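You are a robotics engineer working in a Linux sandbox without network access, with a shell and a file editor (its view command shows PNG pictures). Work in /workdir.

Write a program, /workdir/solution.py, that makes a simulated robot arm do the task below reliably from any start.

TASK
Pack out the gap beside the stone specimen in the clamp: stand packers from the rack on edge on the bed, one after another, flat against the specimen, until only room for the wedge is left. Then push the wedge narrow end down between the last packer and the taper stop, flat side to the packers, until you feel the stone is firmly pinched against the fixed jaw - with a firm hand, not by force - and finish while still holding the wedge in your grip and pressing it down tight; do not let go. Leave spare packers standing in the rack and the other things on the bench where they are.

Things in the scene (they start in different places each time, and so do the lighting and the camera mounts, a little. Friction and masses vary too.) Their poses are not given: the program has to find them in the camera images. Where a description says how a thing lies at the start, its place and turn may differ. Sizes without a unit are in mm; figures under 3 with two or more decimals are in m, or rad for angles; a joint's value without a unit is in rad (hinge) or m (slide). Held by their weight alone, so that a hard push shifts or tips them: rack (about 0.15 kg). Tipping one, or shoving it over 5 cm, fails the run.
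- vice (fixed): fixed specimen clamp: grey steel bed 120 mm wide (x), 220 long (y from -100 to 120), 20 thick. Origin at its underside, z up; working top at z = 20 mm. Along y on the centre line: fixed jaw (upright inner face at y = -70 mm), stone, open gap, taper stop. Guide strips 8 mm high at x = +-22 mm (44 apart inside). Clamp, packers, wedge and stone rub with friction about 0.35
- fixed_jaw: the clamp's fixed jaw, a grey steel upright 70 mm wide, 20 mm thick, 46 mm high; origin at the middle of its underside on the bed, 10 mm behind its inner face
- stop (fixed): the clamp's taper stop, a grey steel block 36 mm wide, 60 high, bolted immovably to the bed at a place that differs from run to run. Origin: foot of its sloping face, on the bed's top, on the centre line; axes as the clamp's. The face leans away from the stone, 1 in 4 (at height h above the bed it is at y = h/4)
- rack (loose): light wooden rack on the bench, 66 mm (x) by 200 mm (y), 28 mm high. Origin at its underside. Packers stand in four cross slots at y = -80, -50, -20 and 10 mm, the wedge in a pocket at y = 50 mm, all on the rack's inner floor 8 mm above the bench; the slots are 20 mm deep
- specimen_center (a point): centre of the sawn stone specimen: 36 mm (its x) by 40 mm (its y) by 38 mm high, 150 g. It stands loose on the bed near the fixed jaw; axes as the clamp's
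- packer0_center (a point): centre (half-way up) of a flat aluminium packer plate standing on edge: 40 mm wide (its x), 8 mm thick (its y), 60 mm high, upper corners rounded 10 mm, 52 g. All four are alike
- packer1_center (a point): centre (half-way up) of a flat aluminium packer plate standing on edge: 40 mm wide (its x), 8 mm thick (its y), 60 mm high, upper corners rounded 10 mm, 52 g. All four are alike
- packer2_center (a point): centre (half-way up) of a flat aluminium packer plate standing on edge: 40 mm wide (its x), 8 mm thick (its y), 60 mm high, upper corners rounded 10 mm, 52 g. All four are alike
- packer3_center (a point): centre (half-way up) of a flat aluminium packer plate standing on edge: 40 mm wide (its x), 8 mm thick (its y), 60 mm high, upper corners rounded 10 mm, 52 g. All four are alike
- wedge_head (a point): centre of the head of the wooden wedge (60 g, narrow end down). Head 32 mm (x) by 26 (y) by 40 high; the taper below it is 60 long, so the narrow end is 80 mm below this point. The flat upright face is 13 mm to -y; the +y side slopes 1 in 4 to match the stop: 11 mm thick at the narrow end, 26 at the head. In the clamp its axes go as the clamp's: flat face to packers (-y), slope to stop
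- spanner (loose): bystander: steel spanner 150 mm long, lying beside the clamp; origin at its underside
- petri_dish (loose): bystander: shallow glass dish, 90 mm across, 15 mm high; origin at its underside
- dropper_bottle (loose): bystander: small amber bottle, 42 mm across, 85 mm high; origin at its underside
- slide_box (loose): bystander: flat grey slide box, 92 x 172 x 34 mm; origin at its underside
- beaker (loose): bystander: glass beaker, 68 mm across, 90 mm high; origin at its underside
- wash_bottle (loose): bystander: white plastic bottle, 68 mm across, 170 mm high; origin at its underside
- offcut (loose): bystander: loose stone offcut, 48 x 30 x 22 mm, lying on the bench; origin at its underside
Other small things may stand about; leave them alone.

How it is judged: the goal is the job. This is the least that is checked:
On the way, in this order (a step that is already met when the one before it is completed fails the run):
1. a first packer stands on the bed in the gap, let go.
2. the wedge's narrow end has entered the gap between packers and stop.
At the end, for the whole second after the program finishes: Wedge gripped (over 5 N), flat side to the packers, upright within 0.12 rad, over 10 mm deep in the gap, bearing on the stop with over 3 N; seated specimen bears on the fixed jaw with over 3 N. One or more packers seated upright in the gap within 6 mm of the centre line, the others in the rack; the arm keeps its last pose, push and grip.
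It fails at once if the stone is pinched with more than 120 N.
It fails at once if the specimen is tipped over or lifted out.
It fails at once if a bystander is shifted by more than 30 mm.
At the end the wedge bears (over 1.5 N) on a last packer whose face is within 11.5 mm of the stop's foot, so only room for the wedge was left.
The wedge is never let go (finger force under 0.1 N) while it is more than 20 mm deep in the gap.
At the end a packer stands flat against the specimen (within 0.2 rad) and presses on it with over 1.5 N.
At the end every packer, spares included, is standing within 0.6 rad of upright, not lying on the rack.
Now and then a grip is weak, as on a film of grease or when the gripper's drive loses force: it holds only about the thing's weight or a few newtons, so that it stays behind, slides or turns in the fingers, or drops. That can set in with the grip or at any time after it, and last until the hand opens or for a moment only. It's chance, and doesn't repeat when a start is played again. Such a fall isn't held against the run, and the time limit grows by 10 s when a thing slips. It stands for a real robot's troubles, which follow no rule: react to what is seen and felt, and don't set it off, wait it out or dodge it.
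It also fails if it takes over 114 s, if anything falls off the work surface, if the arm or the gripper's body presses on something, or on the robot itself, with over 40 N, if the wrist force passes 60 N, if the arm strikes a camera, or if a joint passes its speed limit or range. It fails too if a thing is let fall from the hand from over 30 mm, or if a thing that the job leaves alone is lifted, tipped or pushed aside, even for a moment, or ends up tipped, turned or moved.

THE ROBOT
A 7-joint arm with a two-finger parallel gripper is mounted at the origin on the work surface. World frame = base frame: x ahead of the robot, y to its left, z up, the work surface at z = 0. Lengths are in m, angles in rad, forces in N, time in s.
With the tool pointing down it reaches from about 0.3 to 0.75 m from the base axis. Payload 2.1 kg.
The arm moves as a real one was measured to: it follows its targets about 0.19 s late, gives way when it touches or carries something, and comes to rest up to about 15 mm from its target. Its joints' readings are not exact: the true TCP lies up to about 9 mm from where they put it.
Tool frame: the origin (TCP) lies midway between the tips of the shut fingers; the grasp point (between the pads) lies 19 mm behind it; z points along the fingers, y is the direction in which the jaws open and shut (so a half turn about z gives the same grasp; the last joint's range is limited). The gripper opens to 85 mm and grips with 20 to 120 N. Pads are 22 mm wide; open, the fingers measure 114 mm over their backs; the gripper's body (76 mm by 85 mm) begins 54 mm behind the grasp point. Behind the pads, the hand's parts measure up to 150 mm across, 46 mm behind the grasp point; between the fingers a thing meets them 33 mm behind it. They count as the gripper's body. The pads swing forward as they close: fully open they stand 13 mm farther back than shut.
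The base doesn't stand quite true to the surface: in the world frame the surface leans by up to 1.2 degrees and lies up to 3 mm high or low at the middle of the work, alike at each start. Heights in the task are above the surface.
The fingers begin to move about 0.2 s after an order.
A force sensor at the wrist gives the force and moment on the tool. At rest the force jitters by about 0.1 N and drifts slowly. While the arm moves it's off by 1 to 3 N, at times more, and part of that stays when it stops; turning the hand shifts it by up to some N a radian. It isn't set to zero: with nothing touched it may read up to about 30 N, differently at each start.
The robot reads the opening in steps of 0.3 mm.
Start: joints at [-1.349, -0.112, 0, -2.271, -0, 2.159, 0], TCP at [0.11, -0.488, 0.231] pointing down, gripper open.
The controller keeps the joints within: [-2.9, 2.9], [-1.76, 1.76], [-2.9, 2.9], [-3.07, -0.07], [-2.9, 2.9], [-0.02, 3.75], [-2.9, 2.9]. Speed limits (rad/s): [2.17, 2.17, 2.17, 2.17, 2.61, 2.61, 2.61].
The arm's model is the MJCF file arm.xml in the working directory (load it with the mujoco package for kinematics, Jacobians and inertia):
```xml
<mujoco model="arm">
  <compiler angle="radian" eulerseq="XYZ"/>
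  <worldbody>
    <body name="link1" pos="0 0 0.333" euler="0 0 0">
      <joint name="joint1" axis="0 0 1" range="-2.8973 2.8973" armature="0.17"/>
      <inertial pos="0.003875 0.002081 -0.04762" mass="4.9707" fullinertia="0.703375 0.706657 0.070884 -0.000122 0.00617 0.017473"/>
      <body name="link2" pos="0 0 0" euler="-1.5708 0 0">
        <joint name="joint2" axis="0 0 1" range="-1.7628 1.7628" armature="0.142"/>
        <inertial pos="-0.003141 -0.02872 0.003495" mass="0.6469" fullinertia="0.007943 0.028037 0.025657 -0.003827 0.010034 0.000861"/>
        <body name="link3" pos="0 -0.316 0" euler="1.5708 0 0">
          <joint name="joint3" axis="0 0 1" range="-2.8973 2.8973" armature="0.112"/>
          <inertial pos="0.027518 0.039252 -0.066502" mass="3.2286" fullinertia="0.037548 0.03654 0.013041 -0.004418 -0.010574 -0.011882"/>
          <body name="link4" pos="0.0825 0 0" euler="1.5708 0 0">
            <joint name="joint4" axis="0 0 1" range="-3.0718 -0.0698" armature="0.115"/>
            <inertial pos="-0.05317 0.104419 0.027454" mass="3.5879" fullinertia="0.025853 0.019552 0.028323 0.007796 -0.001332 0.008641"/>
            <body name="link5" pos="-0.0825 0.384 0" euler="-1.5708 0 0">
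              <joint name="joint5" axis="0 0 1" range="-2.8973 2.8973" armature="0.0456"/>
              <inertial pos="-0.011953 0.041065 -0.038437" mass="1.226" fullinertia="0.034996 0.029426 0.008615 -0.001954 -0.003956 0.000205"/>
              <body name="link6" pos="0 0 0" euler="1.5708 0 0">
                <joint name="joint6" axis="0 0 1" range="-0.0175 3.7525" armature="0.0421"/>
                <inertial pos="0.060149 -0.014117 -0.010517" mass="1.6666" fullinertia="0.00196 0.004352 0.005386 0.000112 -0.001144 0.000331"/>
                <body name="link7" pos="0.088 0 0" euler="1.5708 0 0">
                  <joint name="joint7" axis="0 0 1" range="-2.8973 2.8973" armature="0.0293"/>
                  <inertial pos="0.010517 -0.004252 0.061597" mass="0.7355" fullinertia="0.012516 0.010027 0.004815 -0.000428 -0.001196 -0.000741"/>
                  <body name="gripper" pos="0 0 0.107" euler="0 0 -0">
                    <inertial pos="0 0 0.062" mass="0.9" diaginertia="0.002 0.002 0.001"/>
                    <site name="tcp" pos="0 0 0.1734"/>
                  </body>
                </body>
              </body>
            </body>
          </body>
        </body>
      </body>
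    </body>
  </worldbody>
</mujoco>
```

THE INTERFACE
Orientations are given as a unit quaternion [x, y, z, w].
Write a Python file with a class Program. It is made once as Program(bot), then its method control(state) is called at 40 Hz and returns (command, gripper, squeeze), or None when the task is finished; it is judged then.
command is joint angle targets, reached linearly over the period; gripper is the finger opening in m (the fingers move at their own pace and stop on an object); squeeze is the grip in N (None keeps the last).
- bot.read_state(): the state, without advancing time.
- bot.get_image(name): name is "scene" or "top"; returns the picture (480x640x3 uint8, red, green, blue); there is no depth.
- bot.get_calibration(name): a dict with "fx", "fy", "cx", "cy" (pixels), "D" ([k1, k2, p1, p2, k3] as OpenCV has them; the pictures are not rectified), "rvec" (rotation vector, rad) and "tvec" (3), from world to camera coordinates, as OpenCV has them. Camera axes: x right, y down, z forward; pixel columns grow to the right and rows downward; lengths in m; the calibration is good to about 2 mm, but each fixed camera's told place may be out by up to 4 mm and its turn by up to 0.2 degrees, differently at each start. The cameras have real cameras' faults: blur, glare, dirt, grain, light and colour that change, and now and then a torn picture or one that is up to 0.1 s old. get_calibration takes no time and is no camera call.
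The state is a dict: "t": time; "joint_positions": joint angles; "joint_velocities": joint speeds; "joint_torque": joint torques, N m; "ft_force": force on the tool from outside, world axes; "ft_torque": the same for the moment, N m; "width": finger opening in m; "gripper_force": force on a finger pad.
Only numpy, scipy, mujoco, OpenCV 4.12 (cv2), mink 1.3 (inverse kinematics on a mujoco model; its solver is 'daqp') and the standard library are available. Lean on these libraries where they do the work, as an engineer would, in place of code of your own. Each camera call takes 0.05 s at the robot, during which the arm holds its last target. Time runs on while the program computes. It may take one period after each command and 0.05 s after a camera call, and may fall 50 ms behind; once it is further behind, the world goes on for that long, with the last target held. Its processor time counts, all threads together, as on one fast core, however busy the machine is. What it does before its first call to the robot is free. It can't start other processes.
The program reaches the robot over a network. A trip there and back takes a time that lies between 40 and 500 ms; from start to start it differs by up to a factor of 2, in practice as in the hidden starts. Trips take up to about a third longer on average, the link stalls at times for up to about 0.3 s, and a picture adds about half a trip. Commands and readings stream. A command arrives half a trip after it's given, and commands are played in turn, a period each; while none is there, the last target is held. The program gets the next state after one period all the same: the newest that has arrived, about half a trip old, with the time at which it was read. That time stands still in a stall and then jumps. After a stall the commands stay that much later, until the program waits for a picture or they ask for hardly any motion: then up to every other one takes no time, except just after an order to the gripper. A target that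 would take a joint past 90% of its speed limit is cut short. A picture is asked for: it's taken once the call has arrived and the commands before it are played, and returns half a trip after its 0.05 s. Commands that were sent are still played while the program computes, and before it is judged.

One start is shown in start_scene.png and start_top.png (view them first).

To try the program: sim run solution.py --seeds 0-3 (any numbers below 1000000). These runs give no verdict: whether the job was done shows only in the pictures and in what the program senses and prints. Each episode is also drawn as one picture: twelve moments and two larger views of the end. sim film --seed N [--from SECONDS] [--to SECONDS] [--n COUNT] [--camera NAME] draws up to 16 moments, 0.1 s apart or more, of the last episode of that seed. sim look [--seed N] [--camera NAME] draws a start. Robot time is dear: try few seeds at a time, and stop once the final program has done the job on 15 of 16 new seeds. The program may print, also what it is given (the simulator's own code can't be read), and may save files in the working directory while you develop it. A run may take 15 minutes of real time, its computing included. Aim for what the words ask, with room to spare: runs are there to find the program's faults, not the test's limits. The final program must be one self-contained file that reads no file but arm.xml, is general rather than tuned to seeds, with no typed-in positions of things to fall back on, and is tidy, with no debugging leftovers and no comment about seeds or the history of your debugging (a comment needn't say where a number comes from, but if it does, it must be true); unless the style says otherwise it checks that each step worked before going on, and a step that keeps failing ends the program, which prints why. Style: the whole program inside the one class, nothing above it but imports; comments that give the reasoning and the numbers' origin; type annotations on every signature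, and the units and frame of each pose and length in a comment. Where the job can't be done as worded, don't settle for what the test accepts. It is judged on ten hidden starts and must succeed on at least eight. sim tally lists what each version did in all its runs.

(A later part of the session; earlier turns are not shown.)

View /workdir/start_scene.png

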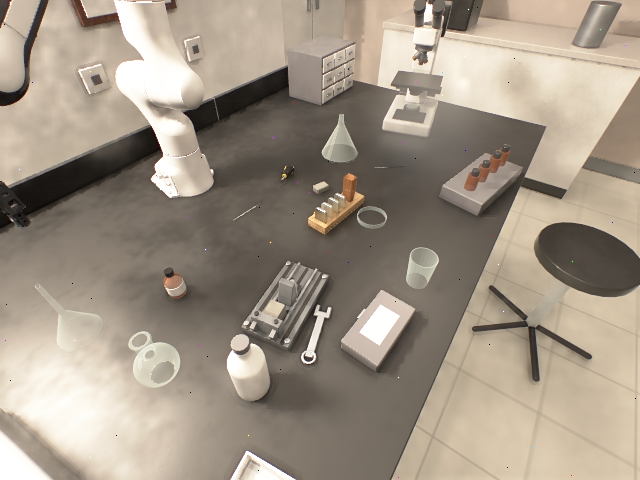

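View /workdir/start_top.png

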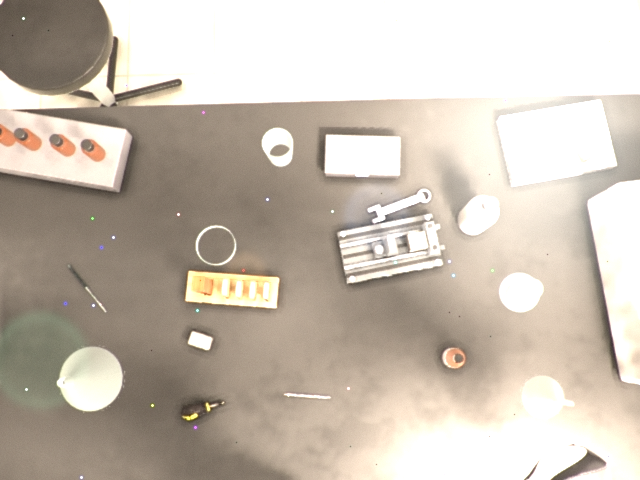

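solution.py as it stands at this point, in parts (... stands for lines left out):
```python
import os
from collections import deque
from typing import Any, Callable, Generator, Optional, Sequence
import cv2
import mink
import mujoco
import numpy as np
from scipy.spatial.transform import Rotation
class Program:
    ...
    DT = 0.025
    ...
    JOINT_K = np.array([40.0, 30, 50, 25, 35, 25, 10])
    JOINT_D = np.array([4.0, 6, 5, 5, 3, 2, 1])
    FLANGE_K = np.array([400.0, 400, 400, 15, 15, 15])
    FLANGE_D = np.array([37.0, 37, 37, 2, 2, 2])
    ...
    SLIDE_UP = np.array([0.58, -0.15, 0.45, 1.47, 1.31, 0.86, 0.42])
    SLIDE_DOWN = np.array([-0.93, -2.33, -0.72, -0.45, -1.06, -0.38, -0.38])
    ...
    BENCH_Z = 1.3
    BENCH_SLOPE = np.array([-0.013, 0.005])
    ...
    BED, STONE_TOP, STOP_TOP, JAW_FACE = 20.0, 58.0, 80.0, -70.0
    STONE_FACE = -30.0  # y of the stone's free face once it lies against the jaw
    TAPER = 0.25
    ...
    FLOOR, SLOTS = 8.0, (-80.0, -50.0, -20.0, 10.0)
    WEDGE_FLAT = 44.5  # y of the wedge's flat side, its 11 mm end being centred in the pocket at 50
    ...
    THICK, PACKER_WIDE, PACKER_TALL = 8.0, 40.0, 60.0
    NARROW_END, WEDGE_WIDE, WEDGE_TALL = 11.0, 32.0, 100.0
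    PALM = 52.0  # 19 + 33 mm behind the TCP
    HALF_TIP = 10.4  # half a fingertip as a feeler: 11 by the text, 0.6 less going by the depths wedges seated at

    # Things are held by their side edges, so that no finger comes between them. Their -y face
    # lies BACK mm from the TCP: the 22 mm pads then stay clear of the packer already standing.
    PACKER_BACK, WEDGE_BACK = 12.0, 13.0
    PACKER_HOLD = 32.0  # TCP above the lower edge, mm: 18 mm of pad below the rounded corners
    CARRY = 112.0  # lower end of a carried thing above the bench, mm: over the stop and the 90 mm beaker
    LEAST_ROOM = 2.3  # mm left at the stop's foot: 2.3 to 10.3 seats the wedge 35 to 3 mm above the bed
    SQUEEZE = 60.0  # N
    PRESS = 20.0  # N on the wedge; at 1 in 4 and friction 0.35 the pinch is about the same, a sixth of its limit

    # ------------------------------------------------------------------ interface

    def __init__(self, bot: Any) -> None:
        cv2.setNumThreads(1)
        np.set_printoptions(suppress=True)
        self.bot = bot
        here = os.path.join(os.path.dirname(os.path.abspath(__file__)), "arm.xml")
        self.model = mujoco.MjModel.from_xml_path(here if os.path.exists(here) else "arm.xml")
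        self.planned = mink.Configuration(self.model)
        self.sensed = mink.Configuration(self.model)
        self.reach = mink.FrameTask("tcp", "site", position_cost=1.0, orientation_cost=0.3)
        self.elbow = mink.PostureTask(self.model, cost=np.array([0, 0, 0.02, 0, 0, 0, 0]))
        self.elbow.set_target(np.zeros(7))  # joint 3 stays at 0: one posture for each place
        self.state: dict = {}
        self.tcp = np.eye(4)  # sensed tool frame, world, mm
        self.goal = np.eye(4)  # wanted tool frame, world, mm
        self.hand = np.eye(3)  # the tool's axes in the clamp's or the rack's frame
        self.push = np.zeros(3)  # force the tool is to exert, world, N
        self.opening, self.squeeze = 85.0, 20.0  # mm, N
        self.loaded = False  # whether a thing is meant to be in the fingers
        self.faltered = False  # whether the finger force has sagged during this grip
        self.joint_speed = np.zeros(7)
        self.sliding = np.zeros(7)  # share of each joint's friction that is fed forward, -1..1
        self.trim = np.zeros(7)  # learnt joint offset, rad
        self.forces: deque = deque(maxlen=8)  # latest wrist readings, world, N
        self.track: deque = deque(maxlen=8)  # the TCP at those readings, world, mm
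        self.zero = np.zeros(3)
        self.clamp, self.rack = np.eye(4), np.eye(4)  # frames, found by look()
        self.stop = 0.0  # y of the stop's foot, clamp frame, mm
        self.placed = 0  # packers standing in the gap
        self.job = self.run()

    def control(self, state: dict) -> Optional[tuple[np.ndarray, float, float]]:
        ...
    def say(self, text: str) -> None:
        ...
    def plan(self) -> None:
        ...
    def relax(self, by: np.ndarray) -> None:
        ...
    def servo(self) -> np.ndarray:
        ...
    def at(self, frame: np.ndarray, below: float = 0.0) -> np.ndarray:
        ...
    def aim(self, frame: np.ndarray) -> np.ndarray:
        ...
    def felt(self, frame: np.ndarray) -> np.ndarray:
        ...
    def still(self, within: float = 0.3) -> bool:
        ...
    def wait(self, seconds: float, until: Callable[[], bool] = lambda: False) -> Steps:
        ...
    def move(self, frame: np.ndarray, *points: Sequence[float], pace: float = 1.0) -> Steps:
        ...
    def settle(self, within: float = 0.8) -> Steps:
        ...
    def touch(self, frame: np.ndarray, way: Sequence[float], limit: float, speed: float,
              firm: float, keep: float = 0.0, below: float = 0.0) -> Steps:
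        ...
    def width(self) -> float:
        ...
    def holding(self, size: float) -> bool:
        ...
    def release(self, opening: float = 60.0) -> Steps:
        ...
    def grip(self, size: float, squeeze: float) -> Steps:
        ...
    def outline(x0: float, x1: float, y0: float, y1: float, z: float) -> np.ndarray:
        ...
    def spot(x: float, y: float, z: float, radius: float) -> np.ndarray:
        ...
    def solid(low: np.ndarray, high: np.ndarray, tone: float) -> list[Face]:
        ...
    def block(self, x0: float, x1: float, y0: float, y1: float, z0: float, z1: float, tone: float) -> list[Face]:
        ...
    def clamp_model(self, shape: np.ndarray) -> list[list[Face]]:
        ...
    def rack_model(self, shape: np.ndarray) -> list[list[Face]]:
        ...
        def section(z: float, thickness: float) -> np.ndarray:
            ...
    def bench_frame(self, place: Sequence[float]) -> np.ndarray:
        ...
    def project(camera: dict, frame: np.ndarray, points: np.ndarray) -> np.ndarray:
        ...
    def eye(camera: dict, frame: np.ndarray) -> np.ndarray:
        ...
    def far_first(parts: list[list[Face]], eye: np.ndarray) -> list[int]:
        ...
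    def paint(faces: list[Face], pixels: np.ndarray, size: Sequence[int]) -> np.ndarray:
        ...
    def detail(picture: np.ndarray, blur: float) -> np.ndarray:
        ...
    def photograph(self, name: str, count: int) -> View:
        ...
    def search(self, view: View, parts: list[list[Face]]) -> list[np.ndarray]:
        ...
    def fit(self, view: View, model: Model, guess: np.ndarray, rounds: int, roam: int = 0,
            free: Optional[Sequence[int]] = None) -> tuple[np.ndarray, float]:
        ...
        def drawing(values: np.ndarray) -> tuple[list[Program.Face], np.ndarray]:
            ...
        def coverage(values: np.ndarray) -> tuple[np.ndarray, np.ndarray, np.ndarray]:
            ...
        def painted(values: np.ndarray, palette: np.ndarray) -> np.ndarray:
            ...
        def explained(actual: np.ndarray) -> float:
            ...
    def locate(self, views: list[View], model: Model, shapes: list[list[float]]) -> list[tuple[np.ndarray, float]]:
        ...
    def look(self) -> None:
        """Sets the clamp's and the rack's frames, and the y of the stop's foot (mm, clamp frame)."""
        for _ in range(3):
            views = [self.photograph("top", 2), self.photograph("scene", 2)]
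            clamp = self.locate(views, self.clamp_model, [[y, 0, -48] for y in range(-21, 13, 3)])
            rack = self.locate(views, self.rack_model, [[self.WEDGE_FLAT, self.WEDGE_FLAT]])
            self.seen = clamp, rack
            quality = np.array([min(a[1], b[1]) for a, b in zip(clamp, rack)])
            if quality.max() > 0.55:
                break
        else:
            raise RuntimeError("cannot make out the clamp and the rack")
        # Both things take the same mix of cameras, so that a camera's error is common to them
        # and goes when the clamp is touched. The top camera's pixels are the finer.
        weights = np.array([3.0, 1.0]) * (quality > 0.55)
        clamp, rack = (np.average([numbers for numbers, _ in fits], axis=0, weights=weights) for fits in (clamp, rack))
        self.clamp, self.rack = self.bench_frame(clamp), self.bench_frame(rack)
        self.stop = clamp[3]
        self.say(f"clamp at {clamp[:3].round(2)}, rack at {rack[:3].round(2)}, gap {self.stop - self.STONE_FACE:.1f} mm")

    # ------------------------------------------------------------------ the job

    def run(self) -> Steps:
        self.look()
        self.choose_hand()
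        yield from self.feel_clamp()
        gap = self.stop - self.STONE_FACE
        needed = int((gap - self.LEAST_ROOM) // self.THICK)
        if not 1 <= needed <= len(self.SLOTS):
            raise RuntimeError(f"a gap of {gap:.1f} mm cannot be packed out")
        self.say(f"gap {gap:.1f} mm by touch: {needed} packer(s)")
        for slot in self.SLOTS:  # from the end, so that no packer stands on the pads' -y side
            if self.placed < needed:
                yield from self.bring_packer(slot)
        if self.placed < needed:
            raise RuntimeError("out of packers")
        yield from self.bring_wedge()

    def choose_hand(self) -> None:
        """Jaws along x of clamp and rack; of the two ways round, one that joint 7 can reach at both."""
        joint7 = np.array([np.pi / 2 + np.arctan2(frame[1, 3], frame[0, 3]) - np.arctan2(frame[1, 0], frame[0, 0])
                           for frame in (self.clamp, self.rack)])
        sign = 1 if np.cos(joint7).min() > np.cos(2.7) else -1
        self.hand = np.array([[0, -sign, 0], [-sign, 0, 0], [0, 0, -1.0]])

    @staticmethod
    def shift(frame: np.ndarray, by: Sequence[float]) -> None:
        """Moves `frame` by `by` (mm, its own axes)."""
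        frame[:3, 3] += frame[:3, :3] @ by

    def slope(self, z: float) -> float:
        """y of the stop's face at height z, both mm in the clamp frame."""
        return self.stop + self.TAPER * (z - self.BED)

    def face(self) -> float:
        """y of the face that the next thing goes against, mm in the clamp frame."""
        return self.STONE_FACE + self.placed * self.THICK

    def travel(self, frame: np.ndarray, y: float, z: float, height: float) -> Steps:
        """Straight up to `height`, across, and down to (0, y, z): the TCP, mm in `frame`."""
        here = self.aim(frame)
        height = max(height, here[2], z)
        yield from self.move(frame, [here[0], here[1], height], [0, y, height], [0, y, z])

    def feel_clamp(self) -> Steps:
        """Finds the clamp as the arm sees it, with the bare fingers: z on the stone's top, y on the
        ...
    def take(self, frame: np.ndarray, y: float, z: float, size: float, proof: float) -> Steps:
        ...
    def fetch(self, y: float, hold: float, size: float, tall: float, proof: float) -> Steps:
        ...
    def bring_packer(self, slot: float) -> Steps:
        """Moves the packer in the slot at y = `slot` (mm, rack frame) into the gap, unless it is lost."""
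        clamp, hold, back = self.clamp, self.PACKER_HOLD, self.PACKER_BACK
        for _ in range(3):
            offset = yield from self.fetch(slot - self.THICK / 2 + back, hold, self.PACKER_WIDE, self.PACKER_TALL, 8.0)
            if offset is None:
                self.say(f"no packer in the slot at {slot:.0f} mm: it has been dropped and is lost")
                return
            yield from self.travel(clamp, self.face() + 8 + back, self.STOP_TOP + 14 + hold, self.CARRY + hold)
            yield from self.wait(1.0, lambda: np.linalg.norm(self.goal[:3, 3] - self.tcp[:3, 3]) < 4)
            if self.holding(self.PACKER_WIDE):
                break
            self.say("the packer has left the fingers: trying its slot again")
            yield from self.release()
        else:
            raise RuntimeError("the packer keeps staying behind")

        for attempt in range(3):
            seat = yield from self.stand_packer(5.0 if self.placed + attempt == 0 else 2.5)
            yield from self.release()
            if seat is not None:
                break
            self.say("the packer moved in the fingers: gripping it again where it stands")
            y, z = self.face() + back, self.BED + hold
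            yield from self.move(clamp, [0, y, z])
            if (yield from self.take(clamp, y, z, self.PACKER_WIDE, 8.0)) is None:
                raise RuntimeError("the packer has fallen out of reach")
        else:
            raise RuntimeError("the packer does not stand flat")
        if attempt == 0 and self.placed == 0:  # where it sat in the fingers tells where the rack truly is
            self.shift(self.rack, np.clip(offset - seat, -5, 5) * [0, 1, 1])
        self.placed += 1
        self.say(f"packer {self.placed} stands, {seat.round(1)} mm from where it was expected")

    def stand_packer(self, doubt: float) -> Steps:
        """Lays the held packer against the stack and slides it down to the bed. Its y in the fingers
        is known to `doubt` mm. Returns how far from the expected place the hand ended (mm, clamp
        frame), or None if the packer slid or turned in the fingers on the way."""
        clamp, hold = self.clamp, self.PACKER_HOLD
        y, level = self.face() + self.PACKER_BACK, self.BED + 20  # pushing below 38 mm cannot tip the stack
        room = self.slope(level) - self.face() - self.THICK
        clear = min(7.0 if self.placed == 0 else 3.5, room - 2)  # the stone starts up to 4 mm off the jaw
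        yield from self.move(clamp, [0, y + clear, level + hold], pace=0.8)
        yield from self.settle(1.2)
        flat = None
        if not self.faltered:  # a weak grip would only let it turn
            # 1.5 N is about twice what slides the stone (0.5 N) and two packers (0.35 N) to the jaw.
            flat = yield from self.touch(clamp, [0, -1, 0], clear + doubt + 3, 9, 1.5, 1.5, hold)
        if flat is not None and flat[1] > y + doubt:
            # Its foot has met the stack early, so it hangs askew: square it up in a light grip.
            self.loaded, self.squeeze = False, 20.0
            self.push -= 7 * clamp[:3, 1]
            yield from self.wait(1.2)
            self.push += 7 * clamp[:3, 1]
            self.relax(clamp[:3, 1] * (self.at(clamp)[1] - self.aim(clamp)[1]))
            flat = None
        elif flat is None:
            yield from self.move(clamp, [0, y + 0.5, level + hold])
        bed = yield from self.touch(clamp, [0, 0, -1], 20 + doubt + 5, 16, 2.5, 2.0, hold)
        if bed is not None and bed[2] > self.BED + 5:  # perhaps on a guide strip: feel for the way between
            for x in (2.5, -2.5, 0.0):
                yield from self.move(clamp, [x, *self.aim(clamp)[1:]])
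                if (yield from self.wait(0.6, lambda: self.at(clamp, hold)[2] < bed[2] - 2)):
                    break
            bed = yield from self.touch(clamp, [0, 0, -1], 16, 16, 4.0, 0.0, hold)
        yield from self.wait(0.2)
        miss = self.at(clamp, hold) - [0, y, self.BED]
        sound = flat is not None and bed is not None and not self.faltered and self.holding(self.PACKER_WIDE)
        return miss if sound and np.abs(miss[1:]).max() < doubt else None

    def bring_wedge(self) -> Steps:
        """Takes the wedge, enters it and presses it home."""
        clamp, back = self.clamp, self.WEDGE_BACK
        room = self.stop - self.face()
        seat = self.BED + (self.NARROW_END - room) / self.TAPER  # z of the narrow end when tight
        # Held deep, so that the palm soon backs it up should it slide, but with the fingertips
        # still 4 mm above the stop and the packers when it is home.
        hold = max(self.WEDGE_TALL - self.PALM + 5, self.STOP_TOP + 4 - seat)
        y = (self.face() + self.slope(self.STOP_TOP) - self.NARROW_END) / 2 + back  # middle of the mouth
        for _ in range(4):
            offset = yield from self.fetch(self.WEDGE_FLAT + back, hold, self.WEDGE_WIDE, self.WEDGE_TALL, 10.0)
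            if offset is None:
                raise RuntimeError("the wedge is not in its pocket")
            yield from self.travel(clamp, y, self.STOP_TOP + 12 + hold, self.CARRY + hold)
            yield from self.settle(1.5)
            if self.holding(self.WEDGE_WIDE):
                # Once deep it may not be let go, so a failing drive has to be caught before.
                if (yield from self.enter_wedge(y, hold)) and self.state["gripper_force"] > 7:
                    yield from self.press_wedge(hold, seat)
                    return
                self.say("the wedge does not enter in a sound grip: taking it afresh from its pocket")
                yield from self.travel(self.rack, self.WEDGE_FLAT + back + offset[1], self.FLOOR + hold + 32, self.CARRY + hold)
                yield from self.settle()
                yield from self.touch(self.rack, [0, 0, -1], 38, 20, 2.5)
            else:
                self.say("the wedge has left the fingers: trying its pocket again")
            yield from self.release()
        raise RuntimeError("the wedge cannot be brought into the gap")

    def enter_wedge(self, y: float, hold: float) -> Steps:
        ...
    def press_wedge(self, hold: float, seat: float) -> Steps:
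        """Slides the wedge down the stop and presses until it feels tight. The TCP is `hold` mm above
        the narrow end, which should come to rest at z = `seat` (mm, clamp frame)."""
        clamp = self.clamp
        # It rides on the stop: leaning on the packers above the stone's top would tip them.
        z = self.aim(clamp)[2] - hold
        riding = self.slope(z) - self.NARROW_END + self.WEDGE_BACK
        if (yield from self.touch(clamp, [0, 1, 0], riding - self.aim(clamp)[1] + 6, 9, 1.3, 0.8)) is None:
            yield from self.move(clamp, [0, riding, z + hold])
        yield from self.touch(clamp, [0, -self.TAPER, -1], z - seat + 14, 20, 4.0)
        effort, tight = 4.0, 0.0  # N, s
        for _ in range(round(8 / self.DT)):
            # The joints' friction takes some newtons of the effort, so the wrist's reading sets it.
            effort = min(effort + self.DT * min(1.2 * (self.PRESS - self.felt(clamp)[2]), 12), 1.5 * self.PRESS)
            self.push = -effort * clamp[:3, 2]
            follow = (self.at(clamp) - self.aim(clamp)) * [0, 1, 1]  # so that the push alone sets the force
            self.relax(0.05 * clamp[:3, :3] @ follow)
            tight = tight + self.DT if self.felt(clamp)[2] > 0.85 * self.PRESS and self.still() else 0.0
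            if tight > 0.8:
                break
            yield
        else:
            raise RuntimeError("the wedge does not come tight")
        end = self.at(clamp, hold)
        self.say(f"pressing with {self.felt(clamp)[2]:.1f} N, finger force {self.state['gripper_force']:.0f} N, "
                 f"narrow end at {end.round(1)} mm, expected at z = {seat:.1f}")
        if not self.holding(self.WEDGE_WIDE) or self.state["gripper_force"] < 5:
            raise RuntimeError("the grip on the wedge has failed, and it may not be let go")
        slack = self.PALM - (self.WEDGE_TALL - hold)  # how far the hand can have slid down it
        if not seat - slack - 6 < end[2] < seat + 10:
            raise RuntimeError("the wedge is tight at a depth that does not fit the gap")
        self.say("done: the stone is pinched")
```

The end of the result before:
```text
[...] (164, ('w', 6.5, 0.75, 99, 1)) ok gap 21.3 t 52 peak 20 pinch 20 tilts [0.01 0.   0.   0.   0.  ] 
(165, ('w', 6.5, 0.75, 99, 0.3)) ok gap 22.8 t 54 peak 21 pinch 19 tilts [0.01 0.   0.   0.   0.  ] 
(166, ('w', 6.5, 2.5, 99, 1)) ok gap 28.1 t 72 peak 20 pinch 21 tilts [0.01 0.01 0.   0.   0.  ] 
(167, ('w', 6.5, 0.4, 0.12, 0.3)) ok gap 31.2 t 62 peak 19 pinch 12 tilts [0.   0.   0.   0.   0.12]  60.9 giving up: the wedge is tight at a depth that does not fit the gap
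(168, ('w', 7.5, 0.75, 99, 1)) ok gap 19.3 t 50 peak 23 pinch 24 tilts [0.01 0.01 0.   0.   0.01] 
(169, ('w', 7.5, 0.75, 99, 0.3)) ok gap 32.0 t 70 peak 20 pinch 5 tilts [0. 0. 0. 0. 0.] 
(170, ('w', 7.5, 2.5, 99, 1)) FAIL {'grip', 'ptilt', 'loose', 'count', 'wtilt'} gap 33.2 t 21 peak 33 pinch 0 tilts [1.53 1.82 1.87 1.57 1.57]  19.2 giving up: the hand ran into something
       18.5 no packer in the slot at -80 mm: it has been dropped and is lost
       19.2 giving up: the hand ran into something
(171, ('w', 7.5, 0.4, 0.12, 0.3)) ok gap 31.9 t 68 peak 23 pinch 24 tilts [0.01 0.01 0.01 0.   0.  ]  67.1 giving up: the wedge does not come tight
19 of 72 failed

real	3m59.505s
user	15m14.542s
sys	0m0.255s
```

```bash
cd /workdir; cat > /tmp/dbg.py <<'E'
import sys; sys.path[:0]=['/workdir','/workdir/dev']
import solution, mock, numpy as np
P=solution.Program; t0=P.touch
def touch(s,frame,way,*a,**k):
    r=yield from t0(s,frame,way,*a,**k); s.say('   touch %s -> %s F %s hand %s'%(way,None if r is None else r.round(1),s.felt(frame).round(1),s.at(frame).round(1))); return r
P.touch=touch
for j in eval(sys.argv[1]):
    a,f,s,m=mock.run(j); print(a,f,s); print('\n'.join(m))
E
python /tmp/dbg.py "[(154,None),(158,None),(3,None)]"
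```

```text
(154, None) set() gap 15.3 t 58 peak 23 pinch 23 tilts [0.01 0.   0.   0.   0.  ]
  4.0    touch [0, 0, -1] -> [ -0.3 -42.1  57.5] F [-1.9  1.7  6.5] hand [ -0.3 -42.1  57.5]
  6.2    touch [0, -1, 0] -> [  0.1 -60.9  62.2] F [0.  2.  0.9] hand [  0.1 -60.9  62.2]
  8.1    touch [0, 1, 0] -> [  0.1 -15.5  60.8] F [-1.1 -6.8 -2.7] hand [  0.1 -15.5  60.8]
 12.4 clamp felt [-0.4 -1.4 -0.5] mm from where it was seen
 12.4 gap 14.7 mm by touch: 1 packer(s)
 23.1    touch [0, -1, 0] -> [ -0.1 -20.6  40.3] F [0.2 1.8 0.4] hand [ -0.1 -20.6  72.3]
 24.5    touch [0, 0, -1] -> [ -0.1 -20.6  26. ] F [-0.8  2.7  3.8] hand [ -0.1 -20.6  58. ]
 27.3    touch [0, 0, -1] -> [ -1.2 -20.6  26. ] F [-0.9  1.9  4.4] hand [ -1.2 -20.6  58. ]
 28.2 the packer moved in the fingers: gripping it again where it stands
 32.5    touch [0, -1, 0] -> [ -0.1 -18.2  40.3] F [0.1 1.8 0.6] hand [ -0.  -18.2  72.3]
 34.3    touch [0, 0, -1] -> [ -0.2 -18.2  20.1] F [-2.   2.1  6.3] hand [ -0.1 -18.3  52.1]
 35.2 packer 1 stands, [-0.1 -0.3  0.1] mm from where it was expected
 45.9    touch [0, 0, -1] -> None F [ 0.  -0.2 -0. ] hand [  0.2  -3.8 120.4]
 46.5    touch [0, 1, 0] -> [  0.2  -3.7 120.3] F [-0.3 -1.5  0.1] hand [  0.2  -3.7 120.3]
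 48.3    touch [0, -0.25, -1] -> [  0.4 -11.   97.4] F [-0.6 -0.3  4.5] hand [  0.4 -11.   97.3]
 56.3 giving up: the wedge does not come tight
(158, None) set() gap 24.1 t 87 peak 24 pinch 20 tilts [0.01 0.   0.   0.   0.01]
  4.3    touch [0, 0, -1] -> [ -0.1 -42.2  57.5] F [-2.1  1.2  5.6] hand [ -0.1 -42.2  57.5]
  6.3    touch [0, -1, 0] -> [  0.  -55.1  62.6] F [0.6 6.9 3.9] hand [  0.  -55.1  62.6]
  8.7    touch [0, 1, 0] -> [ 0.1 -6.8 61.2] F [ 0.  -2.4 -0.4] hand [ 0.1 -6.7 61.2]
 13.7 clamp felt [-2.6  4.1 -0.5] mm from where it was seen
 13.7 gap 23.4 mm by touch: 2 packer(s)
 25.1    touch [0, -1, 0] -> [ -0.1 -20.9  41.1] F [0.3 2.3 0.4] hand [ -0.1 -21.   73.1]
 26.6    touch [0, 0, -1] -> [  0.1 -21.   26. ] F [-1.5  2.5  6.1] hand [  0.1 -21.   58. ]
 29.5    touch [0, 0, -1] -> [  0.2 -21.   26. ] F [-0.5  1.9  4.4] hand [  0.2 -21.   58. ]
 30.5 the packer moved in the fingers: gripping it again where it stands
 35.3    touch [0, -1, 0] -> [ -0.  -18.6  40.2] F [-0.   1.8  0.2] hand [  0.  -18.6  72.2]
 37.1    touch [0, 0, -1] -> [  0.1 -18.6  20.1] F [-2.1  2.5  9.9] hand [  0.1 -18.6  52.1]
 38.1 packer 1 stands, [ 0.1 -0.7  0.1] mm from where it was expected
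 50.3    touch [0, -1, 0] -> [ -0.7 -12.7  39.9] F [0.1 1.6 0.3] hand [ -0.6 -12.7  71.9]
 51.0    touch [0, 0, -1] -> [ -0.4 -12.7  39. ] F [-1.2  2.1  3.3] hand [ -0.3 -12.7  71. ]
 53.9    touch [0, 0, -1] -> [ -1.1 -12.8  38.9] F [-1.   1.8  4.6] hand [ -1.  -12.8  70.9]
 54.9 the packer moved in the fingers: gripping it again where it stands
 60.8    touch [0, -1, 0] -> [ -0.2 -11.1  40.1] F [0.3 1.7 0.2] hand [ -0.2 -11.1  72.1]
 62.6    touch [0, 0, -1] -> [ -0.1 -11.1  20. ] F [-2.6  2.1  8.6] hand [ -0.1 -11.1  52. ]
 63.6 packer 2 stands, [-0.1 -1.1  0.1] mm from where it was expected
 74.3    touch [0, 0, -1] -> None F [-0.  -0.2  0.1] hand [  0.4   4.5 120.1]
 75.0    touch [0, 1, 0] -> [  0.4   4.6 120.2] F [-0.1 -1.5  0. ] hand [  0.4   4.6 120.2]
 77.0    touch [0, -0.25, -1] -> [ 0.7 -3.3 95.8] F [-0.7 -0.2  4.6] hand [ 0.8 -3.3 95.7]
 85.0 giving up: the wedge does not come tight
(3, None) set() gap 28.5 t 66 peak 20 pinch 23 tilts [0.01 0.01 0.01 0.   0.01]
  4.1    touch [0, 0, -1] -> [ -0.1 -42.2  57.5] F [-1.9  0.1  5.2] hand [ -0.1 -42.2  57.5]
  6.1    touch [0, -1, 0] -> [ -0.2 -62.3  61.7] F [0.  2.3 0.1] hand [ -0.2 -62.3  61.7]
  8.1    touch [0, 1, 0] -> [ 0.2 -2.1 61. ] F [ 0.1 -2.4 -0. ] hand [ 0.2 -2.1 61. ]
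 12.1 clamp felt [ 0.1 -2.9 -0.5] mm from where it was seen
 12.1 gap 28.0 mm by touch: 3 packer(s)
 20.7    touch [0, -1, 0] -> [  0.1 -18.1  39.9] F [-0.1  1.9  0.6] hand [  0.1 -18.1  71.9]
 22.4    touch [0, 0, -1] -> [  0.2 -18.1  19.9] F [-1.9  0.9  5.9] hand [  0.2 -18.1  51.9]
 23.2 packer 1 stands, [ 0.2 -0.2 -0.1] mm from where it was expected
 31.8    touch [0, -1, 0] -> [  0.3 -10.2  39.9] F [0.1 1.7 0. ] hand [  0.3 -10.2  71.9]
 33.5    touch [0, 0, -1] -> [  0.2 -10.2  20.2] F [-2.   1.2  6.2] hand [  0.2 -10.2  52.2]
 34.2 packer 2 stands, [ 0.2 -0.3  0.2] mm from where it was expected
 43.4    touch [0, -1, 0] -> [ 0.3 -2.3 39.9] F [-0.   1.5  0.1] hand [ 0.3 -2.3 71.9]
 45.0    touch [0, 0, -1] -> [ 0.2 -2.3 20.1] F [-2.5  1.   8.3] hand [ 0.2 -2.3 52.1]
 45.8 packer 3 stands, [ 0.2 -0.3  0.1] mm from where it was expected
 55.2    touch [0, 0, -1] -> None F [-0.1  0.   0. ] hand [ -0.2  11.3 119.8]
 55.7    touch [0, 1, 0] -> [ -0.2  11.8 119.8] F [-0.3 -1.1  0.5] hand [ -0.2  11.8 119.8]
 57.0    touch [0, -0.25, -1] -> [  0.6   7.4 105.9] F [-0.7 -0.4  4.4] hand [  0.6   7.4 105.8]
 65.0 giving up: the wedge does not come tight
```

```bash
cd /workdir; python - <<'E'
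s=open('solution.py').read()
a=s.index("        for attempt in range(3):\n            seat = yield"); b=s.index("    def bring_wedge")
s=s[:a]+'''        for _ in range(3):
            standing = yield from self.stand_packer(offset)
            yield from self.release()
            if standing:
                self.placed += 1
                return
            self.say("the packer is not seated: gripping it again where it is")
            y, z, offset = self.face() + back, self.BED + hold, None
            yield from self.move(clamp, [0, y, z])
            if (yield from self.take(clamp, y, z, self.PACKER_WIDE, 4.0)) is None:
                raise RuntimeError("the packer has fallen out of reach")
        raise RuntimeError("the packer does not stand flat")

    def stand_packer(self, offset: Optional[np.ndarray]) -> Steps:
        """Lays the held packer against the stack and slides it down to the bed; returns whether it
        stands. `offset` is the hand's miss when it took the packer (mm, rack frame; None if elsewhere)."""
        clamp, hold = self.clamp, self.PACKER_HOLD
        y, level = self.face() + self.PACKER_BACK, self.BED + 20  # a push below the stone's top cannot tip the stack
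        doubt = 2.0 if self.rack_felt or offset is None else 4.5  # of the packer's y in the fingers, mm
        clear = min(3.5 if self.snug else 12.0, self.slope(level) - self.face() - self.THICK - 2)
        yield from self.move(clamp, [0, y + clear, level + hold], pace=0.8)
        yield from self.settle(1.2)
        flat = None
        if not self.faltered:  # in a weak grip a touch would only turn it
            # 1.5 N is about twice what slides the stone (0.5 N) and two packers (0.35 N) to the jaw.
            flat = yield from self.touch(clamp, [0, -1, 0], clear + doubt + 3, 10, 1.5, 1.5, hold)
        if flat is None:
            yield from self.move(clamp, [0, y + 0.5, level + hold])

        bed = yield from self.touch(clamp, [0, 0, -1], 20 + 8, 16, 2.5, 1.0, hold)
        if bed is not None and 6.5 < bed[2] - self.BED < 9.5:  # on a guide strip? Feel for the way between.
            for x in (4.0, -4.0, 0.0):
                yield from self.move(clamp, [x, *self.aim(clamp)[1:]], pace=0.5)
                if (yield from self.wait(0.5, lambda: self.at(clamp, hold)[2] < bed[2] - 1)):
                    break
            yield from self.touch(clamp, [0, 0, -1], 16, 16, 3.5)
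        if self.at(clamp)[1] > y + doubt:
            # The foot has met the stack but the top has not. Let go so, it would fall on the stop:
            # square it up, in the lightest grip so that it can turn.
            self.say("the packer hangs askew: squaring it up")
            self.loaded, self.squeeze, flat = False, 20.0, None
            self.push -= 10 * clamp[:3, 1]
            yield from self.wait(1.5, lambda: self.at(clamp)[1] < y + 1)
            self.push += 10 * clamp[:3, 1]
            self.relax(clamp[:3, 1] * (max(self.at(clamp)[1], y) - self.aim(clamp)[1]))
            yield from self.wait(0.5)
        yield from self.wait(0.2)

        miss = self.at(clamp, hold) - [0, y, self.BED]
        if not self.holding(self.PACKER_WIDE):
            return False
        self.snug = flat is not None and bed is not None and not self.faltered
        if self.snug and not self.rack_felt and offset is not None:
            # Where the packer sat in the fingers tells where the rack truly is.
            self.shift(self.rack, [0, offset[1] - miss[1], offset[2] - miss[2] if abs(miss[2]) < 3 else 0])
            self.rack_felt = True
        if miss[1] > doubt or miss[2] > 3:
            return False
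        # After a slip it may lean a little on the stack; the next thing pushes its foot in.
        self.say(f"packer {self.placed + 1} stands{'' if self.snug else ' after a slip'}, "
                 f"{miss.round(1)} mm from the expected place")
        return True

'''+s[b:]
s=s.replace('''        self.placed = 0  # packers standing in the gap
''','''        self.placed = 0  # packers standing in the gap
        self.snug = False  # whether stone and packers were felt to lie close against the jaw
        self.rack_felt = False  # whether a packer has confirmed the rack's place
''')
a=s.index("        effort, tight = 4.0"); b=s.index("        self.say(f\"pressing with")
s=s[:a]+'''        effort = 4.0  # N
        for self.squeeze in (self.SQUEEZE, 20.0):  # if it stops high it sits askew, and a light grip lets it turn
            tight = 0.0  # s
            for _ in range(round(7 / self.DT)):
                # The joints' friction takes some newtons of the effort, so the wrist's reading sets it.
                effort = min(effort + self.DT * min(1.2 * (self.PRESS - self.felt(clamp)[2]), 12), 1.5 * self.PRESS)
                self.push = -effort * clamp[:3, 2]
                follow = (self.at(clamp) - self.aim(clamp)) * [0, 1, 1]  # so that the push alone sets the force
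                self.relax(0.05 * clamp[:3, :3] @ follow)
                firm = self.felt(clamp)[2] > 0.85 * self.PRESS and self.still()
                tight = tight + self.DT if firm else max(0.0, tight - 2 * self.DT)
                if tight > 0.8:
                    break
                yield
            else:
                raise RuntimeError("the wedge does not come tight")
            end = self.at(clamp, hold)
            if end[2] < seat + 6:
                break
'''+s[b:]
open('solution.py','w').write(s)
E
export OMP_NUM_THREADS=1 OPENBLAS_NUM_THREADS=1; time python dev/mock.py "[(100+i,f) for i,f in enumerate((w,t,c,d,fr) for w in 'flw' for t in (1.3,3,4.5,5.5,6.5,7.5) for c,d,fr in ((.75,99,1),(.75,99,.3),(2.5,99,1),(.4,.12,.3)))]" f > /tmp/o.txt; grep -v ') ok' /tmp/o.txt | cut -c1-190; grep ') ok.*giving' /tmp/o.txt
```

```text
(100, ('f', 1.3, 0.75, 99, 1)) FAIL {'loose', 'count', 'ptilt', 'grip'} gap 30.9 t 35 peak 9 pinch 0 tilts [1.95 0.   0.   0.   0.06]  33.0 giving up: the packer has fallen out of reach
       30.4 the packer is not seated: gripping it again where it is
       33.0 giving up: the packer has fallen out of reach
(108, ('f', 4.5, 0.75, 99, 1)) FAIL {'loose', 'ptilt'} gap 15.1 t 66 peak 21 pinch 21 tilts [0.28 0.   0.   0.   0.06] 
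       26.2 the packer is not seated: gripping it again where it is
       37.3 the packer hangs askew: squaring it up
       40.2 the packer is not seated: gripping it again where it is
       47.9 packer 1 stands, [1.6 0.2 0.1] mm from the expected place
       64.8 pressing with 20.6 N, finger force 58 N, narrow end at [  0.6 -12.3  43.1] mm, expected at z = 39.1
       64.8 done: the stone is pinched
(118, ('f', 6.5, 2.5, 99, 1)) FAIL {'loose', 'ptilt', 'grip'} gap 25.1 t 44 peak 34 pinch 0 tilts [0.18 0.18 0.   0.   0.06]  42.2 giving up: the hand ran into something
       27.6 packer 1 stands, [ 0.5 -1.4 -0.3] mm from the expected place
       42.2 the packer is not seated: gripping it again where it is
       42.2 giving up: the hand ran into something
(123, ('f', 7.5, 0.4, 0.12, 0.3)) FAIL {'loose', 'count'} gap 11.3 t 53 peak 20 pinch 0 tilts [0.34 0.   0.   0.   0.08] 
       26.9 the packer is not seated: gripping it again where it is
       35.6 packer 1 stands after a slip, [ 0.6 -0.1  0.3] mm from the expected place
       51.4 pressing with 20.3 N, finger force 59 N, narrow end at [  0.5 -12.   56.6] mm, expected at z = 53.5
       51.4 done: the stone is pinched
(134, ('l', 4.5, 2.5, 99, 1)) FAIL {'loose', 'ptilt'} gap 30.3 t 102 peak 20 pinch 19 tilts [0.01 0.3  0.   0.   0.06] 
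       27.7 the packer is not seated: gripping it again where it is
       34.0 packer 1 stands, [ 0.4 -0.4  0.4] mm from the expected place
       47.8 the packer is not seated: gripping it again where it is
       54.8 packer 2 stands, [ 0.  -2.7  0.8] mm from the expected place
       69.8 the packer is not seated: gripping it again where it is
       76.9 packer 3 stands, [ 0.3 -0.8 -0.3] mm from the expected place
       87.6 the wedge is blocked at [ 0.1 12.  78.8]
       89.3 the wedge is blocked at [ 0.1 14.6 78.6]
       90.9 the wedge is blocked at [-0.1  8.9 79. ]
       92.6 the wedge is blocked at [-0.2 18.  80.2]
      100.4 pressing with 20.0 N, finger force 58 N, narrow end at [ 1.1 -1.9 44.9] mm, expected at z = 41.7
      100.4 done: the stone is pinched
(170, ('w', 7.5, 2.5, 99, 1)) FAIL {'loose', 'count', 'ptilt', 'grip', 'wtilt'} gap 33.2 t 21 peak 33 pinch 0 tilts [1.53 1.82 1.87 1.57 1.57]  19.2 giving up: the hand ran into something
       18.5 no packer in the slot at -80 mm: it has been dropped and is lost
       19.2 giving up: the hand ran into something
6 of 72 failed
(101, ('f', 1.3, 0.75, 99, 0.3)) ok gap 13.3 t 48 peak 22 pinch 23 tilts [0.01 0.   0.   0.   0.  ]  47.0 giving up: the wedge does not come tight
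(102, ('f', 1.3, 2.5, 99, 1)) ok gap 22.8 t 70 peak 21 pinch 17 tilts [0.01 0.01 0.   0.   0.01]  68.8 giving up: the wedge does not come tight
(104, ('f', 3, 0.75, 99, 1)) ok gap 31.5 t 80 peak 25 pinch 20 tilts [0.01 0.01 0.01 0.   0.  ]  78.8 giving up: the wedge does not come tight
(107, ('f', 3, 0.4, 0.12, 0.3)) ok gap 14.1 t 54 peak 22 pinch 21 tilts [0. 0. 0. 0. 0.]  52.8 giving up: the wedge does not come tight
(109, ('f', 4.5, 0.75, 99, 0.3)) ok gap 24.5 t 61 peak 21 pinch 21 tilts [0.01 0.   0.   0.   0.01]  59.2 giving up: the wedge does not come tight
(110, ('f', 4.5, 2.5, 99, 1)) ok gap 22.3 t 64 peak 21 pinch 25 tilts [0.02 0.01 0.   0.   0.01]  62.9 giving up: the wedge does not come tight
(111, ('f', 4.5, 0.4, 0.12, 0.3)) ok gap 20.1 t 61 peak 21 pinch 22 tilts [0.01 0.01 0.   0.   0.  ]  59.7 giving up: the wedge does not come tight
(112, ('f', 5.5, 0.75, 99, 1)) ok gap 16.5 t 47 peak 22 pinch 23 tilts [0.   0.   0.   0.   0.01]  46.0 giving up: the wedge does not come tight
(113, ('f', 5.5, 0.75, 99, 0.3)) ok gap 12.0 t 45 peak 21 pinch 20 tilts [0.01 0.   0.   0.   0.  ]  44.0 giving up: the wedge does not come tight
(114, ('f', 5.5, 2.5, 99, 1)) ok gap 11.9 t 51 peak 21 pinch 22 tilts [0.01 0.   0.   0.   0.  ]  49.6 giving up: the wedge does not come tight
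(115, ('f', 5.5, 0.4, 0.12, 0.3)) ok gap 22.9 t 70 peak 22 pinch 26 tilts [0.01 0.01 0.   0.   0.  ]  68.9 giving up: the wedge does not come tight
(116, ('f', 6.5, 0.75, 99, 1)) ok gap 16.7 t 44 peak 22 pinch 14 tilts [0.   0.   0.   0.   0.01]  43.1 giving up: the wedge does not come tight
(117, ('f', 6.5, 0.75, 99, 0.3)) ok gap 12.0 t 50 peak 22 pinch 23 tilts [0.01 0.   0.   0.   0.01]  48.6 giving up: the wedge does not come tight
(121, ('f', 7.5, 0.75, 99, 0.3)) ok gap 12.9 t 49 peak 21 pinch 21 tilts [0.01 0.   0.   0.   0.  ]  47.3 giving up: the wedge does not come tight
(122, ('f', 7.5, 2.5, 99, 1)) ok gap 28.1 t 78 peak 21 pinch 14 tilts [0.01 0.02 0.   0.   0.01]  76.6 giving up: the wedge does not come tight
(124, ('l', 1.3, 0.75, 99, 1)) ok gap 32.1 t 80 peak 21 pinch 17 tilts [0.   0.01 0.   0.   0.01]  78.2 giving up: the wedge does not come tight
(125, ('l', 1.3, 0.75, 99, 0.3)) ok gap 22.2 t 64 peak 23 pinch 21 tilts [0.01 0.   0.   0.   0.  ]  62.2 giving up: the wedge does not come tight
(126, ('l', 1.3, 2.5, 99, 1)) ok gap 17.1 t 46 peak 23 pinch 25 tilts [0.01 0.   0.   0.   0.01]  44.3 giving up: the wedge does not come tight
(127, ('l', 1.3, 0.4, 0.12, 0.3)) ok gap 20.4 t 60 peak 21 pinch 19 tilts [0.01 0.   0.   0.   0.01]  59.1 giving up: the wedge does not come tight
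(128, ('l', 3, 0.75, 99, 1)) ok gap 30.1 t 78 peak 21 pinch 21 tilts [0.01 0.01 0.   0.   0.  ]  76.6 giving up: the wedge does not come tight
(131, ('l', 3, 0.4, 0.12, 0.3)) ok gap 22.9 t 69 peak 21 pinch 21 tilts [0.01 0.   0.   0.   0.  ]  67.5 giving up: the wedge does not come tight
(132, ('l', 4.5, 0.75, 99, 1)) ok gap 32.2 t 69 peak 21 pinch 19 tilts [0.   0.   0.01 0.   0.01]  67.6 giving up: the wedge does not come tight
(133, ('l', 4.5, 0.75, 99, 0.3)) ok gap 22.3 t 64 peak 23 pinch 18 tilts [0. 0. 0. 0. 0.]  62.0 giving up: the wedge does not come tight
(135, ('l', 4.5, 0.4, 0.12, 0.3)) ok gap 20.8 t 67 peak 22 pinch 20 tilts [0.01 0.01 0.   0.   0.  ]  65.8 giving up: the wedge does not come tight
(136, ('l', 5.5, 0.75, 99, 1)) ok gap 27.5 t 68 peak 21 pinch 18 tilts [0.01 0.01 0.01 0.   0.  ]  66.8 giving up: the wedge does not come tight
(137, ('l', 5.5, 0.75, 99, 0.3)) ok gap 20.8 t 72 peak 24 pinch 20 tilts [0.01 0.01 0.   0.   0.01]  70.4 giving up: the wedge does not come tight
(138, ('l', 5.5, 2.5, 99, 1)) ok gap 24.1 t 61 peak 21 pinch 20 tilts [0.01 0.   0.   0.   0.01]  59.3 giving up: the wedge does not come tight
(140, ('l', 6.5, 0.75, 99, 1)) ok gap 23.0 t 63 peak 21 pinch 20 tilts [0. 0. 0. 0. 0.]  61.4 giving up: the wedge does not come tight
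(141, ('l', 6.5, 0.75, 99, 0.3)) ok gap 25.5 t 63 peak 25 pinch 18 tilts [0.01 0.   0.   0.   0.02]  61.9 giving up: the wedge does not come tight
(143, ('l', 6.5, 0.4, 0.12, 0.3)) ok gap 33.3 t 73 peak 24 pinch 18 tilts [0.01 0.02 0.   0.   0.02]  71.5 giving up: the wedge does not come tight
(145, ('l', 7.5, 0.75, 99, 0.3)) ok gap 20.7 t 69 peak 22 pinch 22 tilts [0.03 0.01 0.   0.   0.  ]  67.3 giving up: the wedge does not come tight
(147, ('l', 7.5, 0.4, 0.12, 0.3)) ok gap 16.1 t 57 peak 22 pinch 18 tilts [0.01 0.   0.   0.   0.  ]  55.9 giving up: the wedge does not come tight
(151, ('w', 1.3, 0.4, 0.12, 0.3)) ok gap 29.3 t 69 peak 23 pinch 20 tilts [0.01 0.01 0.   0.   0.  ]  67.4 giving up: the wedge does not come tight
(154, ('w', 3, 2.5, 99, 1)) ok gap 15.3 t 54 peak 22 pinch 20 tilts [0.01 0.   0.   0.   0.  ]  52.4 giving up: the wedge does not come tight
(155, ('w', 3, 0.4, 0.12, 0.3)) ok gap 16.4 t 44 peak 22 pinch 23 tilts [0.01 0.   0.   0.   0.01]  42.1 giving up: the wedge does not come tight
(158, ('w', 4.5, 2.5, 99, 1)) ok gap 24.1 t 72 peak 21 pinch 18 tilts [0.01 0.   0.   0.   0.01]  70.5 giving up: the wedge does not come tight
(159, ('w', 4.5, 0.4, 0.12, 0.3)) ok gap 30.7 t 79 peak 23 pinch 17 tilts [0.01 0.01 0.01 0.   0.  ]  78.0 giving up: the wedge does not come tight
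(161, ('w', 5.5, 0.75, 99, 0.3)) ok gap 31.7 t 108 peak 22 pinch 22 tilts [0.   0.   0.01 0.   0.01] 106.4 giving up: the wedge does not come tight
(163, ('w', 5.5, 0.4, 0.12, 0.3)) ok gap 19.2 t 61 peak 24 pinch 15 tilts [0.03 0.02 0.   0.   0.02]  59.6 giving up: the wedge does not come tight
(167, ('w', 6.5, 0.4, 0.12, 0.3)) ok gap 31.2 t 64 peak 21 pinch 12 tilts [0.   0.01 0.   0.   0.1 ]  62.2 giving up: the wedge is tight at a depth that does not fit the gap
(171, ('w', 7.5, 0.4, 0.12, 0.3)) ok gap 31.9 t 68 peak 22 pinch 22 tilts [0.01 0.01 0.01 0.   0.  ]  66.3 giving up: the wedge does not come tight

real	4m3.616s
user	15m34.785s
sys	0m0.414s
```

```bash
cd /workdir; python - <<'E'
s=open('solution.py').read()
s=s.replace('''    PACKER_BACK, WEDGE_BACK = 12.0, 13.0
    PACKER_HOLD = 32.0  # TCP above the lower edge, mm: 18 mm of pad below the rounded corners
''','''    PACKER_BACK, WEDGE_BACK = 12.0, 13.0
    # TCP above a packer's lower edge, mm. The first is taken before the rack's place is sure, so
    # the pads may overhang it and must stay above the stone (38 mm); the others are held deeper.
    FIRST_HOLD, PACKER_HOLD = 39.5, 32.0
''')
s=s.replace('''        clamp, hold, back = self.clamp, self.PACKER_HOLD, self.PACKER_BACK
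''','''        clamp, back = self.clamp, self.PACKER_BACK
        hold = self.PACKER_HOLD if self.placed else self.FIRST_HOLD
''').replace("self.stand_packer(offset)","self.stand_packer(hold, offset)").replace("def stand_packer(self, offset","def stand_packer(self, hold: float, offset")
s=s.replace('''        stands. `offset` is the hand's miss when it took the packer (mm, rack frame; None if elsewhere)."""
        clamp, hold = self.clamp, self.PACKER_HOLD
''','''        stands. The TCP is `hold` mm above its lower edge; `offset` is the hand's miss when it took
        the packer (mm, rack frame; None if it was taken elsewhere)."""
        clamp = self.clamp
''')
open('solution.py','w').write(s)
E
cat > /tmp/dbg2.py <<'E'
import sys; sys.path[:0]=['/workdir','/workdir/dev']
import solution, mock, numpy as np
P=solution.Program; c0=P.control; L=[]
def control(s,st):
    r=c0(s,st); L.append(np.r_[st['t'],s.at(s.clamp),s.felt(s.clamp),s.push[2],s.still()]); return r
P.control=control
print(mock.run((117,None))); np.set_printoptions(precision=2,linewidth=150); print(np.array(L[-40:]))
E
python /tmp/dbg2.py
```

```text
((117, None), set(), 'gap 12.0 t 50 peak 21 pinch 22 tilts [0.01 0.   0.   0.   0.  ]', [' 14.0 clamp felt [ 0.8  0.4 -0.5] mm from where it was seen', ' 14.0 gap 11.5 mm by touch: 1 packer(s)', ' 27.1 packer 1 stands, [-0.  -2.8  0.2] mm from the expected place', ' 48.2 giving up: the wedge does not come tight'])
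[[ 47.25  -0.85 -12.03  98.17   1.88  -2.86  19.9  -25.28   0.  ]
 [ 47.27  -0.85 -12.05  98.13   1.89  -2.84  19.89 -25.29   0.  ]
 [ 47.3   -0.86 -12.07  98.09   1.85  -2.84  19.9  -25.29   0.  ]
 [ 47.32  -0.86 -12.09  98.04   1.91  -2.83  19.86 -25.29   0.  ]
 [ 47.35  -0.87 -12.11  98.     1.96  -2.86  19.92 -25.29   0.  ]
 [ 47.37  -0.87 -12.13  97.95   2.04  -2.86  19.89 -25.3    0.  ]
 [ 47.4   -0.88 -12.15  97.91   2.06  -2.91  19.86 -25.3    0.  ]
 [ 47.42  -0.88 -12.16  97.87   2.09  -2.91  19.75 -25.31   0.  ]
 [ 47.45  -0.89 -12.18  97.82   2.17  -2.82  19.71 -25.32   0.  ]
 [ 47.47  -0.89 -12.2   97.78   2.14  -2.82  19.71 -25.33   0.  ]
 [ 47.5   -0.9  -12.22  97.73   2.15  -2.77  19.72 -25.34   0.  ]
 [ 47.52  -0.9  -12.24  97.69   2.09  -2.87  19.71 -25.34   0.  ]
 [ 47.55  -0.91 -12.26  97.65   2.21  -2.89  19.67 -25.35   0.  ]
 [ 47.57  -0.91 -12.27  97.6    2.21  -2.92  19.65 -25.36   0.  ]
 [ 47.6   -0.92 -12.29  97.56   2.23  -2.98  19.63 -25.38   0.  ]
 [ 47.62  -0.92 -12.31  97.51   2.18  -2.99  19.7  -25.38   0.  ]
 [ 47.65  -0.93 -12.33  97.47   2.15  -3.08  19.7  -25.39   0.  ]
 [ 47.67  -0.93 -12.35  97.42   2.15  -3.03  19.76 -25.4    0.  ]
 [ 47.7   -0.94 -12.36  97.38   2.19  -3.05  19.71 -25.41   0.  ]
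 [ 47.72  -0.95 -12.38  97.33   2.26  -3.02  19.7  -25.42   0.  ]
 [ 47.75  -0.96 -12.4   97.29   2.35  -2.94  19.61 -25.43   0.  ]
 [ 47.77  -0.97 -12.42  97.25   2.28  -2.9   19.61 -25.44   0.  ]
 [ 47.8   -0.98 -12.44  97.2    2.2   -2.87  19.65 -25.45   0.  ]
 [ 47.82  -0.98 -12.46  97.16   2.12  -2.97  19.74 -25.46   0.  ]
 [ 47.85  -0.99 -12.47  97.11   2.17  -2.9   19.76 -25.47   0.  ]
 [ 47.87  -0.99 -12.49  97.06   2.2   -2.91  19.72 -25.48   0.  ]
 [ 47.9   -1.   -12.51  97.02   2.17  -2.84  19.68 -25.49   0.  ]
 [ 47.92  -1.   -12.53  96.97   2.11  -2.87  19.69 -25.49   0.  ]
 [ 47.95  -1.01 -12.55  96.93   2.07  -2.86  19.77 -25.5    0.  ]
 [ 47.97  -1.01 -12.56  96.88   2.06  -2.88  19.74 -25.51   0.  ]
 [ 48.    -1.02 -12.58  96.84   2.02  -2.98  19.71 -25.52   0.  ]
 [ 48.02  -1.03 -12.6   96.79   2.07  -2.96  19.7  -25.53   0.  ]
 [ 48.05  -1.03 -12.62  96.75   2.04  -2.96  19.8  -25.53   0.  ]
 [ 48.07  -1.04 -12.64  96.7    2.07  -2.88  19.84 -25.54   0.  ]
 [ 48.1   -1.04 -12.65  96.66   2.04  -2.89  19.81 -25.54   0.  ]
 [ 48.12  -1.05 -12.67  96.61   2.06  -2.9   19.86 -25.55   0.  ]
 [ 48.15  -1.05 -12.69  96.57   2.    -2.91  19.92 -25.55   0.  ]
 [ 48.17  -1.06 -12.71  96.52   1.96  -2.99  19.99 -25.55   0.  ]
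 [ 48.2   -1.06 -12.73  96.48   1.83  -2.98  19.97 -25.55   0.  ]
 [ 48.22  -1.06 -12.75  96.43   1.77  -2.96  20.02 -25.55   0.  ]]
```

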